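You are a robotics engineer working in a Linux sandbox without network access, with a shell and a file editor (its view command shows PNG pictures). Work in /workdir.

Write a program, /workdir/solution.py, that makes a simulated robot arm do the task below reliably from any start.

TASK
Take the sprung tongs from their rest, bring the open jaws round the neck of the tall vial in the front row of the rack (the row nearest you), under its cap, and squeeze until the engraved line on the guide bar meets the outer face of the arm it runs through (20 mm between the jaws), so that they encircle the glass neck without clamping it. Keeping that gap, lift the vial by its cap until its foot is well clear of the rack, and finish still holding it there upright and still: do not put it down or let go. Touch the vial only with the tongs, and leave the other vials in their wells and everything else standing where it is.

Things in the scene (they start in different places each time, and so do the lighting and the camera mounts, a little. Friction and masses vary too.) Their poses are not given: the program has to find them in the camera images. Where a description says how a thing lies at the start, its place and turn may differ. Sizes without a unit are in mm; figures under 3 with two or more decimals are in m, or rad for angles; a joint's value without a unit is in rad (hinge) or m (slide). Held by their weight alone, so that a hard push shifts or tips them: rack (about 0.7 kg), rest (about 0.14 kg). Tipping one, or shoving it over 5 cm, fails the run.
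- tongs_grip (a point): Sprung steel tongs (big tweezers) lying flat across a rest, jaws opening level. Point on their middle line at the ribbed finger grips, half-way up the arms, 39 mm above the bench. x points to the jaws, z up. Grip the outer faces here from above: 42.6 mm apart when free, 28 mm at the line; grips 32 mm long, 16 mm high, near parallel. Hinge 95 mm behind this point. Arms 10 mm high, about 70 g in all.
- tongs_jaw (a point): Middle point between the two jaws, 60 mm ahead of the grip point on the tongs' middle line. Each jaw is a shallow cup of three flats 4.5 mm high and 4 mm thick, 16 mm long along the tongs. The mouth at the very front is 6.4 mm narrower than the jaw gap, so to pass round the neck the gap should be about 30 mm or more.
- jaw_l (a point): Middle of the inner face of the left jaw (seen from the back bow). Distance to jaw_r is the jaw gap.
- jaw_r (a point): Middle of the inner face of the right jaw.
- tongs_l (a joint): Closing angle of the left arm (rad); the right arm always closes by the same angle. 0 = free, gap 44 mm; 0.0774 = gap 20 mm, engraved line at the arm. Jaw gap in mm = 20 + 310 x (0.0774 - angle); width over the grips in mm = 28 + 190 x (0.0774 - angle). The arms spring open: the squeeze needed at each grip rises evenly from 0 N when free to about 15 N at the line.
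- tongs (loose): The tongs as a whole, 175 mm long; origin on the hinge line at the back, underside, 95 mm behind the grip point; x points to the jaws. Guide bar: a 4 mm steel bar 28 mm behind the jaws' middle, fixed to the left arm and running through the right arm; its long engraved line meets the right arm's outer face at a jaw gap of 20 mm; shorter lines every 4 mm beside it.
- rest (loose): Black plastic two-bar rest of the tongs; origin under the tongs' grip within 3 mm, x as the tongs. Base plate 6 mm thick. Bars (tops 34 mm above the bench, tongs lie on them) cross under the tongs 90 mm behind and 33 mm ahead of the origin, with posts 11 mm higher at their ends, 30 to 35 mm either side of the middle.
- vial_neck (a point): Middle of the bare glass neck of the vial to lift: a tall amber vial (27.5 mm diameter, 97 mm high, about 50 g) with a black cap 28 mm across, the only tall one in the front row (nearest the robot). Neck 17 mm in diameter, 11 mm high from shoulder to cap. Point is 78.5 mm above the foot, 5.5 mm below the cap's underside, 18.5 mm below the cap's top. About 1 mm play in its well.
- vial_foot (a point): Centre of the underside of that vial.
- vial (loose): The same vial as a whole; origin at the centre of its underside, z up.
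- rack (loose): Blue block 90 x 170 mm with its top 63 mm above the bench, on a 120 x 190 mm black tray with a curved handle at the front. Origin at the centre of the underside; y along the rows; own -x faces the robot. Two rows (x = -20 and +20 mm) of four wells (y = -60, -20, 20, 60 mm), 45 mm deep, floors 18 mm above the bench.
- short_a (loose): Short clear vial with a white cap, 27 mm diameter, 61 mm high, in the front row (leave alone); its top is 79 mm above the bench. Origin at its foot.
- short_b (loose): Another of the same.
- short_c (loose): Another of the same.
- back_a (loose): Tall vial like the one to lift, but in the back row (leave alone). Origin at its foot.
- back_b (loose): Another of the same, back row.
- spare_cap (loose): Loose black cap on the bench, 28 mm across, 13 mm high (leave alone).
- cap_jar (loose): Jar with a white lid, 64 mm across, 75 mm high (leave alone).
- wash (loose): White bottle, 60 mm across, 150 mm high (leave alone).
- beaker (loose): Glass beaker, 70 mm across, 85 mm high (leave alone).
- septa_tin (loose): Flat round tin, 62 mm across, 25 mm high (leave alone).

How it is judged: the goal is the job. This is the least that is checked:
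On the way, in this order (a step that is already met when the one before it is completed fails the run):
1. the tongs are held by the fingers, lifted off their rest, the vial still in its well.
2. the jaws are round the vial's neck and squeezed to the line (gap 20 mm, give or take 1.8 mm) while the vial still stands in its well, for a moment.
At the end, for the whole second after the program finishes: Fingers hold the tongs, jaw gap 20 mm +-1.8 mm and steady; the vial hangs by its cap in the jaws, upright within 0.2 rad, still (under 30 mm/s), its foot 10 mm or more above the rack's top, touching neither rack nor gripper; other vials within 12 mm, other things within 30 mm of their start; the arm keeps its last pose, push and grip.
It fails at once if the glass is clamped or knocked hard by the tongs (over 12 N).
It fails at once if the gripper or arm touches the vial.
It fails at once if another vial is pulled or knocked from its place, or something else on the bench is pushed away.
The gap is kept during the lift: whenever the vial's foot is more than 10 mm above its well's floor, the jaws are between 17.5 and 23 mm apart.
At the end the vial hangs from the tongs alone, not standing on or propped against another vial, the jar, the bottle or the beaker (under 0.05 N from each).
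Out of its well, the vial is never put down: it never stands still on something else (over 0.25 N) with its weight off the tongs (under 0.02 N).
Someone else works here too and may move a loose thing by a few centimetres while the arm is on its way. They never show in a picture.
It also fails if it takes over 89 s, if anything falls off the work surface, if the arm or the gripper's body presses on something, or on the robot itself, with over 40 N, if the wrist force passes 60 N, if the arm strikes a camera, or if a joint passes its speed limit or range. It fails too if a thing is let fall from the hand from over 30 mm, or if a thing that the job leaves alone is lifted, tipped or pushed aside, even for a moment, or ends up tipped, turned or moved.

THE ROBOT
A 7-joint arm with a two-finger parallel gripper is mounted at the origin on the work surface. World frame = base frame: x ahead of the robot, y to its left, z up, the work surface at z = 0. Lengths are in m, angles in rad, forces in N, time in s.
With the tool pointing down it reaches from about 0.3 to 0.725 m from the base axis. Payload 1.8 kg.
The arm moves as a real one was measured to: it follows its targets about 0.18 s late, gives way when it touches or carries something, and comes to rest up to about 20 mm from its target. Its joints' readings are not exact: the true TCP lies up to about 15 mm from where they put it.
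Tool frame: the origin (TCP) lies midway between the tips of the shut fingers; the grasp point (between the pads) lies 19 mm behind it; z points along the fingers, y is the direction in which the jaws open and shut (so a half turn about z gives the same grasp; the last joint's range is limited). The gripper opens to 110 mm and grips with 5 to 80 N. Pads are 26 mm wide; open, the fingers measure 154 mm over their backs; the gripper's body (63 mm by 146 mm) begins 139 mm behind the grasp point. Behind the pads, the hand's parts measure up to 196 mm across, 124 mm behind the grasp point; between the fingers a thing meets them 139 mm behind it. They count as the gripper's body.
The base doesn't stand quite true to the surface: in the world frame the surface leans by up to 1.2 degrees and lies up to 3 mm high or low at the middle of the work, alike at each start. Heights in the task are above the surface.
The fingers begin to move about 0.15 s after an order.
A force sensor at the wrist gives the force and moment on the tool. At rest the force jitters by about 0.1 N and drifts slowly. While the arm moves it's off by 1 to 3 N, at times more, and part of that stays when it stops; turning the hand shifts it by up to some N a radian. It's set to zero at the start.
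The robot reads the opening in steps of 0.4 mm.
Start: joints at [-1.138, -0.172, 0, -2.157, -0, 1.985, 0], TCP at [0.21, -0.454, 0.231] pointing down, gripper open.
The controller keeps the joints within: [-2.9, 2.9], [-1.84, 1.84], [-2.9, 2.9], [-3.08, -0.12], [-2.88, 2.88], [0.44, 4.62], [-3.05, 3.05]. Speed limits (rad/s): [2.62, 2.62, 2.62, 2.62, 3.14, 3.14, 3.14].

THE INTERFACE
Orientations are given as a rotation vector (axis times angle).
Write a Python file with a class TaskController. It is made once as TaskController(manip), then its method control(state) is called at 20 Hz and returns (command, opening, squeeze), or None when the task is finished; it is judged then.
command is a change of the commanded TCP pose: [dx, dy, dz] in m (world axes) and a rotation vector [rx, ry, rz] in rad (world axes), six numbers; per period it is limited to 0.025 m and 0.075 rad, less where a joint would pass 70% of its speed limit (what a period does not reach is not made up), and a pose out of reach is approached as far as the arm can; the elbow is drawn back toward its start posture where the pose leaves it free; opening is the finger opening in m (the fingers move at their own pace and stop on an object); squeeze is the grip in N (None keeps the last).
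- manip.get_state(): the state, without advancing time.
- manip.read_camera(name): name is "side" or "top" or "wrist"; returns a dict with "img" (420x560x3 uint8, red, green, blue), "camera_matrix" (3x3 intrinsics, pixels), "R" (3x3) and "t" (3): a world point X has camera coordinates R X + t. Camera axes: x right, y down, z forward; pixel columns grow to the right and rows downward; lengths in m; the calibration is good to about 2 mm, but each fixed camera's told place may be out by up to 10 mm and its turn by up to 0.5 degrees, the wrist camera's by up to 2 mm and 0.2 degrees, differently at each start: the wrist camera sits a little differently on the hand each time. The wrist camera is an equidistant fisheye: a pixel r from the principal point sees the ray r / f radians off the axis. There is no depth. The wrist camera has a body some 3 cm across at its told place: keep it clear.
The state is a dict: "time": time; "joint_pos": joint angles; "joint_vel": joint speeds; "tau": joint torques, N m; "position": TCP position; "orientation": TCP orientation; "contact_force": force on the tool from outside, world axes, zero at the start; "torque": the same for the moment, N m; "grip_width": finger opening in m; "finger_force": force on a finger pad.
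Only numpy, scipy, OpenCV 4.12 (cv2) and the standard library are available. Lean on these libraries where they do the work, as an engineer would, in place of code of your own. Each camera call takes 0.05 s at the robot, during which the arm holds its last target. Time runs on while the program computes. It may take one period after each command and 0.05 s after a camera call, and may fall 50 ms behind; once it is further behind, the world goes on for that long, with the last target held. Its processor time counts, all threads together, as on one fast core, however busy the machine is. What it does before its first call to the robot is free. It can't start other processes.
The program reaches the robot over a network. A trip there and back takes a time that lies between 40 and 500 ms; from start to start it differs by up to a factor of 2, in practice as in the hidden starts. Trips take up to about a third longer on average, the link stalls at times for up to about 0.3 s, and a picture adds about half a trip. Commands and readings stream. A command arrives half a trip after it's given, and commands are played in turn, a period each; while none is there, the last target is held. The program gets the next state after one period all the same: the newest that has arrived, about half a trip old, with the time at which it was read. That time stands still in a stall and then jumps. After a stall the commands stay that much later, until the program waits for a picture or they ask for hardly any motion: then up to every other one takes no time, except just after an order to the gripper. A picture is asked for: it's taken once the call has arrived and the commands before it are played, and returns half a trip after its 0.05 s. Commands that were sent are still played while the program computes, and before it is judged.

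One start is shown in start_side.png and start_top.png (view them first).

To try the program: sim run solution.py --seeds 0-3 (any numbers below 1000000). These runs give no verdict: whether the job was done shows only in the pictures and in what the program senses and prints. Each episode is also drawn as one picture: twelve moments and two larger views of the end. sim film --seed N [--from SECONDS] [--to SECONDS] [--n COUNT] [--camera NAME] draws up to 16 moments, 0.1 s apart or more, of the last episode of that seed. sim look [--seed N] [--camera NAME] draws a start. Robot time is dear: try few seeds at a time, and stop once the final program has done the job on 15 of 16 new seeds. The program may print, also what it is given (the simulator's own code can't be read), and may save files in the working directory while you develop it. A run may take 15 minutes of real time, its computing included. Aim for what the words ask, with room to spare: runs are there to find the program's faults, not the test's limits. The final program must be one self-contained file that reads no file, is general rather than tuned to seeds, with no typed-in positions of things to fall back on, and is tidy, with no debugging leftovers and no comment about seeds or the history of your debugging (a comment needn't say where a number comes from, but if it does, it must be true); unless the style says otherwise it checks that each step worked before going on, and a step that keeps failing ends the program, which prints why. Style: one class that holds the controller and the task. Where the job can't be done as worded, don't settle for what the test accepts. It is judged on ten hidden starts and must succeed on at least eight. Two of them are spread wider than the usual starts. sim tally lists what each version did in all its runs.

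View /workdir/start_side.png

View /workdir/start_top.png

```bash
cd /workdir; ls -la; sim --help; sim run --help; sim look --help; sim film --help; nproc; python3 -c "import cv2,scipy,numpy;print(cv2.__version__,scipy.__version__,numpy.__version__)"; pip list 2>/dev/null
```

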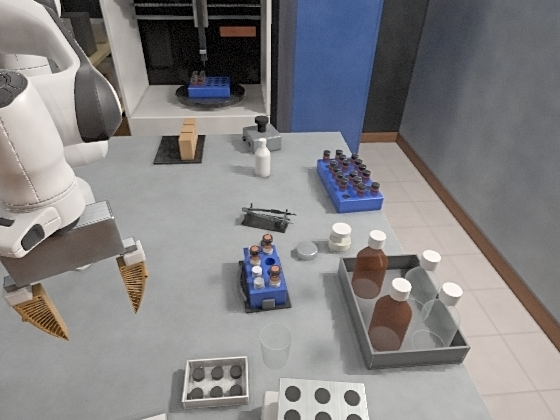

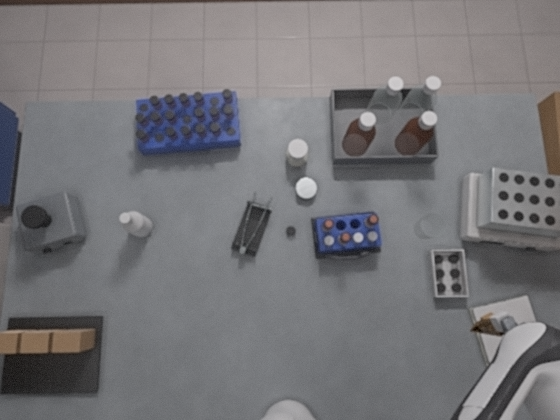

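```text
total 636
drwxr-xr-x  3 agent agent   4096 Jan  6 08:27 .
drwxr-xr-x 23 root  root    4096 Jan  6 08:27 ..
drwxr-xr-x  2 agent agent   4096 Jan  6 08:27 pics
-rw-r--r--  1 agent agent 333204 Jan  1  1970 start_side.png
-rw-r--r--  1 agent agent 301535 Jan  1  1970 start_top.png
usage: sim [-h] {run,look,film,tally} ...

positional arguments:
  {run,look,film,tally}

options:
  -h, --help            show this help message and exit
usage: sim run [-h] [--seeds SEEDS] [--film] program

positional arguments:
  program

options:
  -h, --help     show this help message and exit
  --seeds SEEDS
  --film
usage: sim look [-h] [--seed SEED] [--camera CAMERA]

options:
  -h, --help       show this help message and exit
  --seed SEED
  --camera CAMERA
usage: sim film [-h] [--seed SEED] [--from START] [--to STOP] [--n N]
                [--camera CAMERA]

options:
  -h, --help       show this help message and exit
  --seed SEED
  --from START
  --to STOP
  --n N
  --camera CAMERA
4
4.12.0 1.16.1 2.3.5
```

```bash
cd /workdir; for s in 0 1 2; do sim look --seed $s; done; sim look --seed 0 --camera wrist;  sim look --seed 1 --camera top; ls -la . pics; python3 -c "import matplotlib"; python3 -c "import PIL"
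```

```text
picture: /workdir/pics/look_1.png
picture: /workdir/pics/look_2.png
picture: /workdir/pics/look_3.png
picture: /workdir/pics/look_4.png
picture: /workdir/pics/look_5.png
.:
total 636
drwxr-xr-x  3 agent agent   4096 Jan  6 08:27 .
drwxr-xr-x 23 root  root    4096 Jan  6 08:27 ..
drwxr-xr-x  2 agent agent   4096 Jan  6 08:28 pics
-rw-r--r--  1 agent agent 333204 Jan  1  1970 start_side.png
-rw-r--r--  1 agent agent 301535 Jan  1  1970 start_top.png

pics:
total 1592
drwxr-xr-x 2 agent agent   4096 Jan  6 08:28 .
drwxr-xr-x 3 agent agent   4096 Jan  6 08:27 ..
-rw-r--r-- 1 agent agent 333852 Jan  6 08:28 look_1.png
-rw-r--r-- 1 agent agent 333637 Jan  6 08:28 look_2.png
-rw-r--r-- 1 agent agent 333972 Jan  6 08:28 look_3.png
-rw-r--r-- 1 agent agent 299187 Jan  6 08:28 look_4.png
-rw-r--r-- 1 agent agent 307836 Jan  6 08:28 look_5.png
Traceback (most recent call last):
  File "<string>", line 1, in <module>
    import matplotlib
ModuleNotFoundError: No module named 'matplotlib'
```

View /workdir/pics/look_1.png

View /workdir/pics/look_4.png

View /workdir/pics/look_5.png

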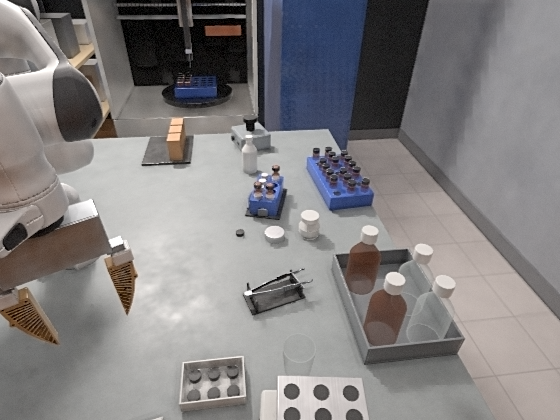

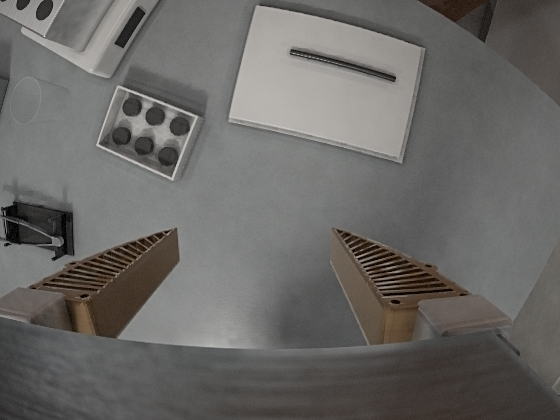

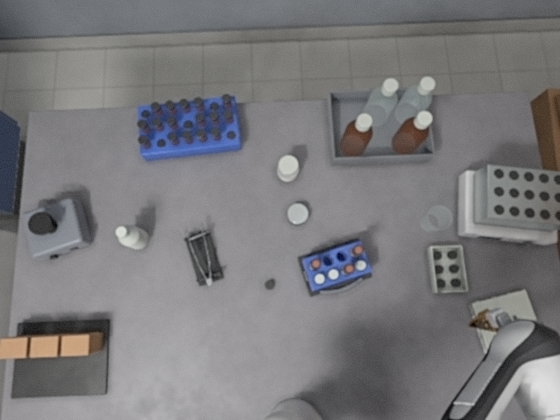

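```bash
cd /workdir; mkdir -p d; cat > probe0.py <<'E'
import numpy as np, pickle, time, os
class TaskController:
    def __init__(s, m):
        s.m=m
    def control(s, st):
        out={'state':st}
        for c in ('top','side','wrist'):
            out[c]=s.m.read_camera(c)
            print(c, s.m.get_state()['time'])
        n=len(os.listdir('/workdir/d'))
        pickle.dump(out,open('/workdir/d/start_%d.pkl'%(time.time_ns()),'wb'))
        np.set_printoptions(precision=4,suppress=True)
        print(st)
        for c in ('top','side','wrist'):
            o=out[c]; print(c,o.keys(),o['camera_matrix'],o['R'],-o['R'].T@o['t'])
        return None
E
sim run probe0.py --seeds 0-1; ls d pics
```

```text
seed 0: ran (2.11 s)
  peaks (forces smoothed over 0.04 s; joint_speed as a share of its limit): {'wrist_N': 0.06, 'joint_speed': 0.0}
  printed:
    top 0.2
    side 0.475
    wrist 0.7417
    {'time': 0.0, 'joint_pos': array([-1.138 , -0.1689,  0.    , -2.1584, -0.    ,  1.985 ,  0.    ]), 'joint_vel': array([-0.0019, -0.0009, -0.0016, -0.0005,  0.0009,  0.0027,  0.0004]), 'tau': array([  0.4818, -27.3936,   0.4041,  25.6017,   0.7938,   2.7402,
             0.084 ]), 'position': array([ 0.2093, -0.453 ,  0.2289]), 'orientation': array([-2.6445,  1.6913,  0.006 ]), 'contact_force': array([0., 0., 0.]), 'torque': array([-0.0039, -0.0025, -0.0059]), 'finger_force': 0.0, 'grip_width': 0.11039800000000001}
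    top dict_keys(['img', 'camera_matrix', 'R', 't']) [[415.7019   0.     275.2971]
     [  0.     415.7019 207.2992]
     [  0.       0.       1.    ]] [[-0.0287 -0.9996 -0.0013]
     [-0.9825  0.0285 -0.184 ]
     [ 0.184  -0.004  -0.9829]] [0.3787 0.0245 1.209 ]
    side dict_keys(['img', 'camera_matrix', 'R', 't']) [[372.3257   0.     274.2736]
     [  0.     372.3257 212.4167]
     [  0.       0.       1.    ]] [[ 0.9921 -0.1242 -0.0155]
     [-0.0864 -0.5901 -0.8027]
     [ 0.0906  0.7977 -0.5962]] [ 0.4838 -0.8856  0.7622]
    wrist dict_keys(['img', 'camera_matrix', 'R', 't']) [[325.1923   0.     277.3617]
     [  0.     325.1923 214.5701]
     [  0.       0.       1.    ]] [[-0.9083 -0.4184 -0.0005]
     [-0.4099  0.8896  0.2013]
     [-0.0838  0.1831 -0.9795]] [ 0.2211 -0.5199  0.4498]
seed 1: ran (2.37 s)
  peaks (forces smoothed over 0.04 s; joint_speed as a share of its limit): {'wrist_N': 0.06, 'joint_speed': 0.0}
  printed:
    top 0.25
    side 0.6083
    wrist 0.9667
    {'time': 0.0, 'joint_pos': array([-1.138 , -0.1689,  0.    , -2.1584,  0.    ,  1.985 , -0.    ]), 'joint_vel': array([-0.0017, -0.0002,  0.0019,  0.0011,  0.0011,  0.0013,  0.0009]), 'tau': array([  0.4832, -27.3832,   0.4092,  25.6142,   0.8032,   2.7442,
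             0.0839]), 'position': array([ 0.2093, -0.453 ,  0.2289]), 'orientation': array([-2.6445,  1.6913,  0.006 ]), 'contact_force': array([0., 0., 0.]), 'torque': array([ 0.0058, -0.0133,  0.0039]), 'finger_force': 0.0, 'grip_width': 0.11039800000000001}
    top dict_keys(['img', 'camera_matrix', 'R', 't']) [[415.7019   0.     275.2971]
     [  0.     415.7019 207.2992]
     [  0.       0.       1.    ]] [[-0.0405 -0.9991 -0.0107]
     [-0.9805  0.0418 -0.192 ]
     [ 0.1922  0.0027 -0.9813]] [0.3566 0.0366 1.2274]
    side dict_keys(['img', 'camera_matrix', 'R', 't']) [[372.3257   0.     274.2736]
     [  0.     372.3257 212.4167]
     [  0.       0.       1.    ]] [[ 0.9882 -0.1466 -0.0434]
     [-0.1234 -0.5971 -0.7926]
     [ 0.0903  0.7887 -0.6082]] [ 0.4838 -0.8717  0.7771]
    wrist dict_keys(['img', 'camera_matrix', 'R', 't']) [[325.1923   0.     277.3617]
     [  0.     325.1923 214.5701]
     [  0.       0.       1.    ]] [[-0.9083 -0.4184 -0.0005]
     [-0.4099  0.8896  0.2013]
     [-0.0838  0.1831 -0.9795]] [ 0.2211 -0.5199  0.4498]
2 run
d:
start_1799224157799976013.pkl
start_1799224157886862862.pkl

pics:
look_1.png
look_2.png
look_3.png
look_4.png
look_5.png
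```

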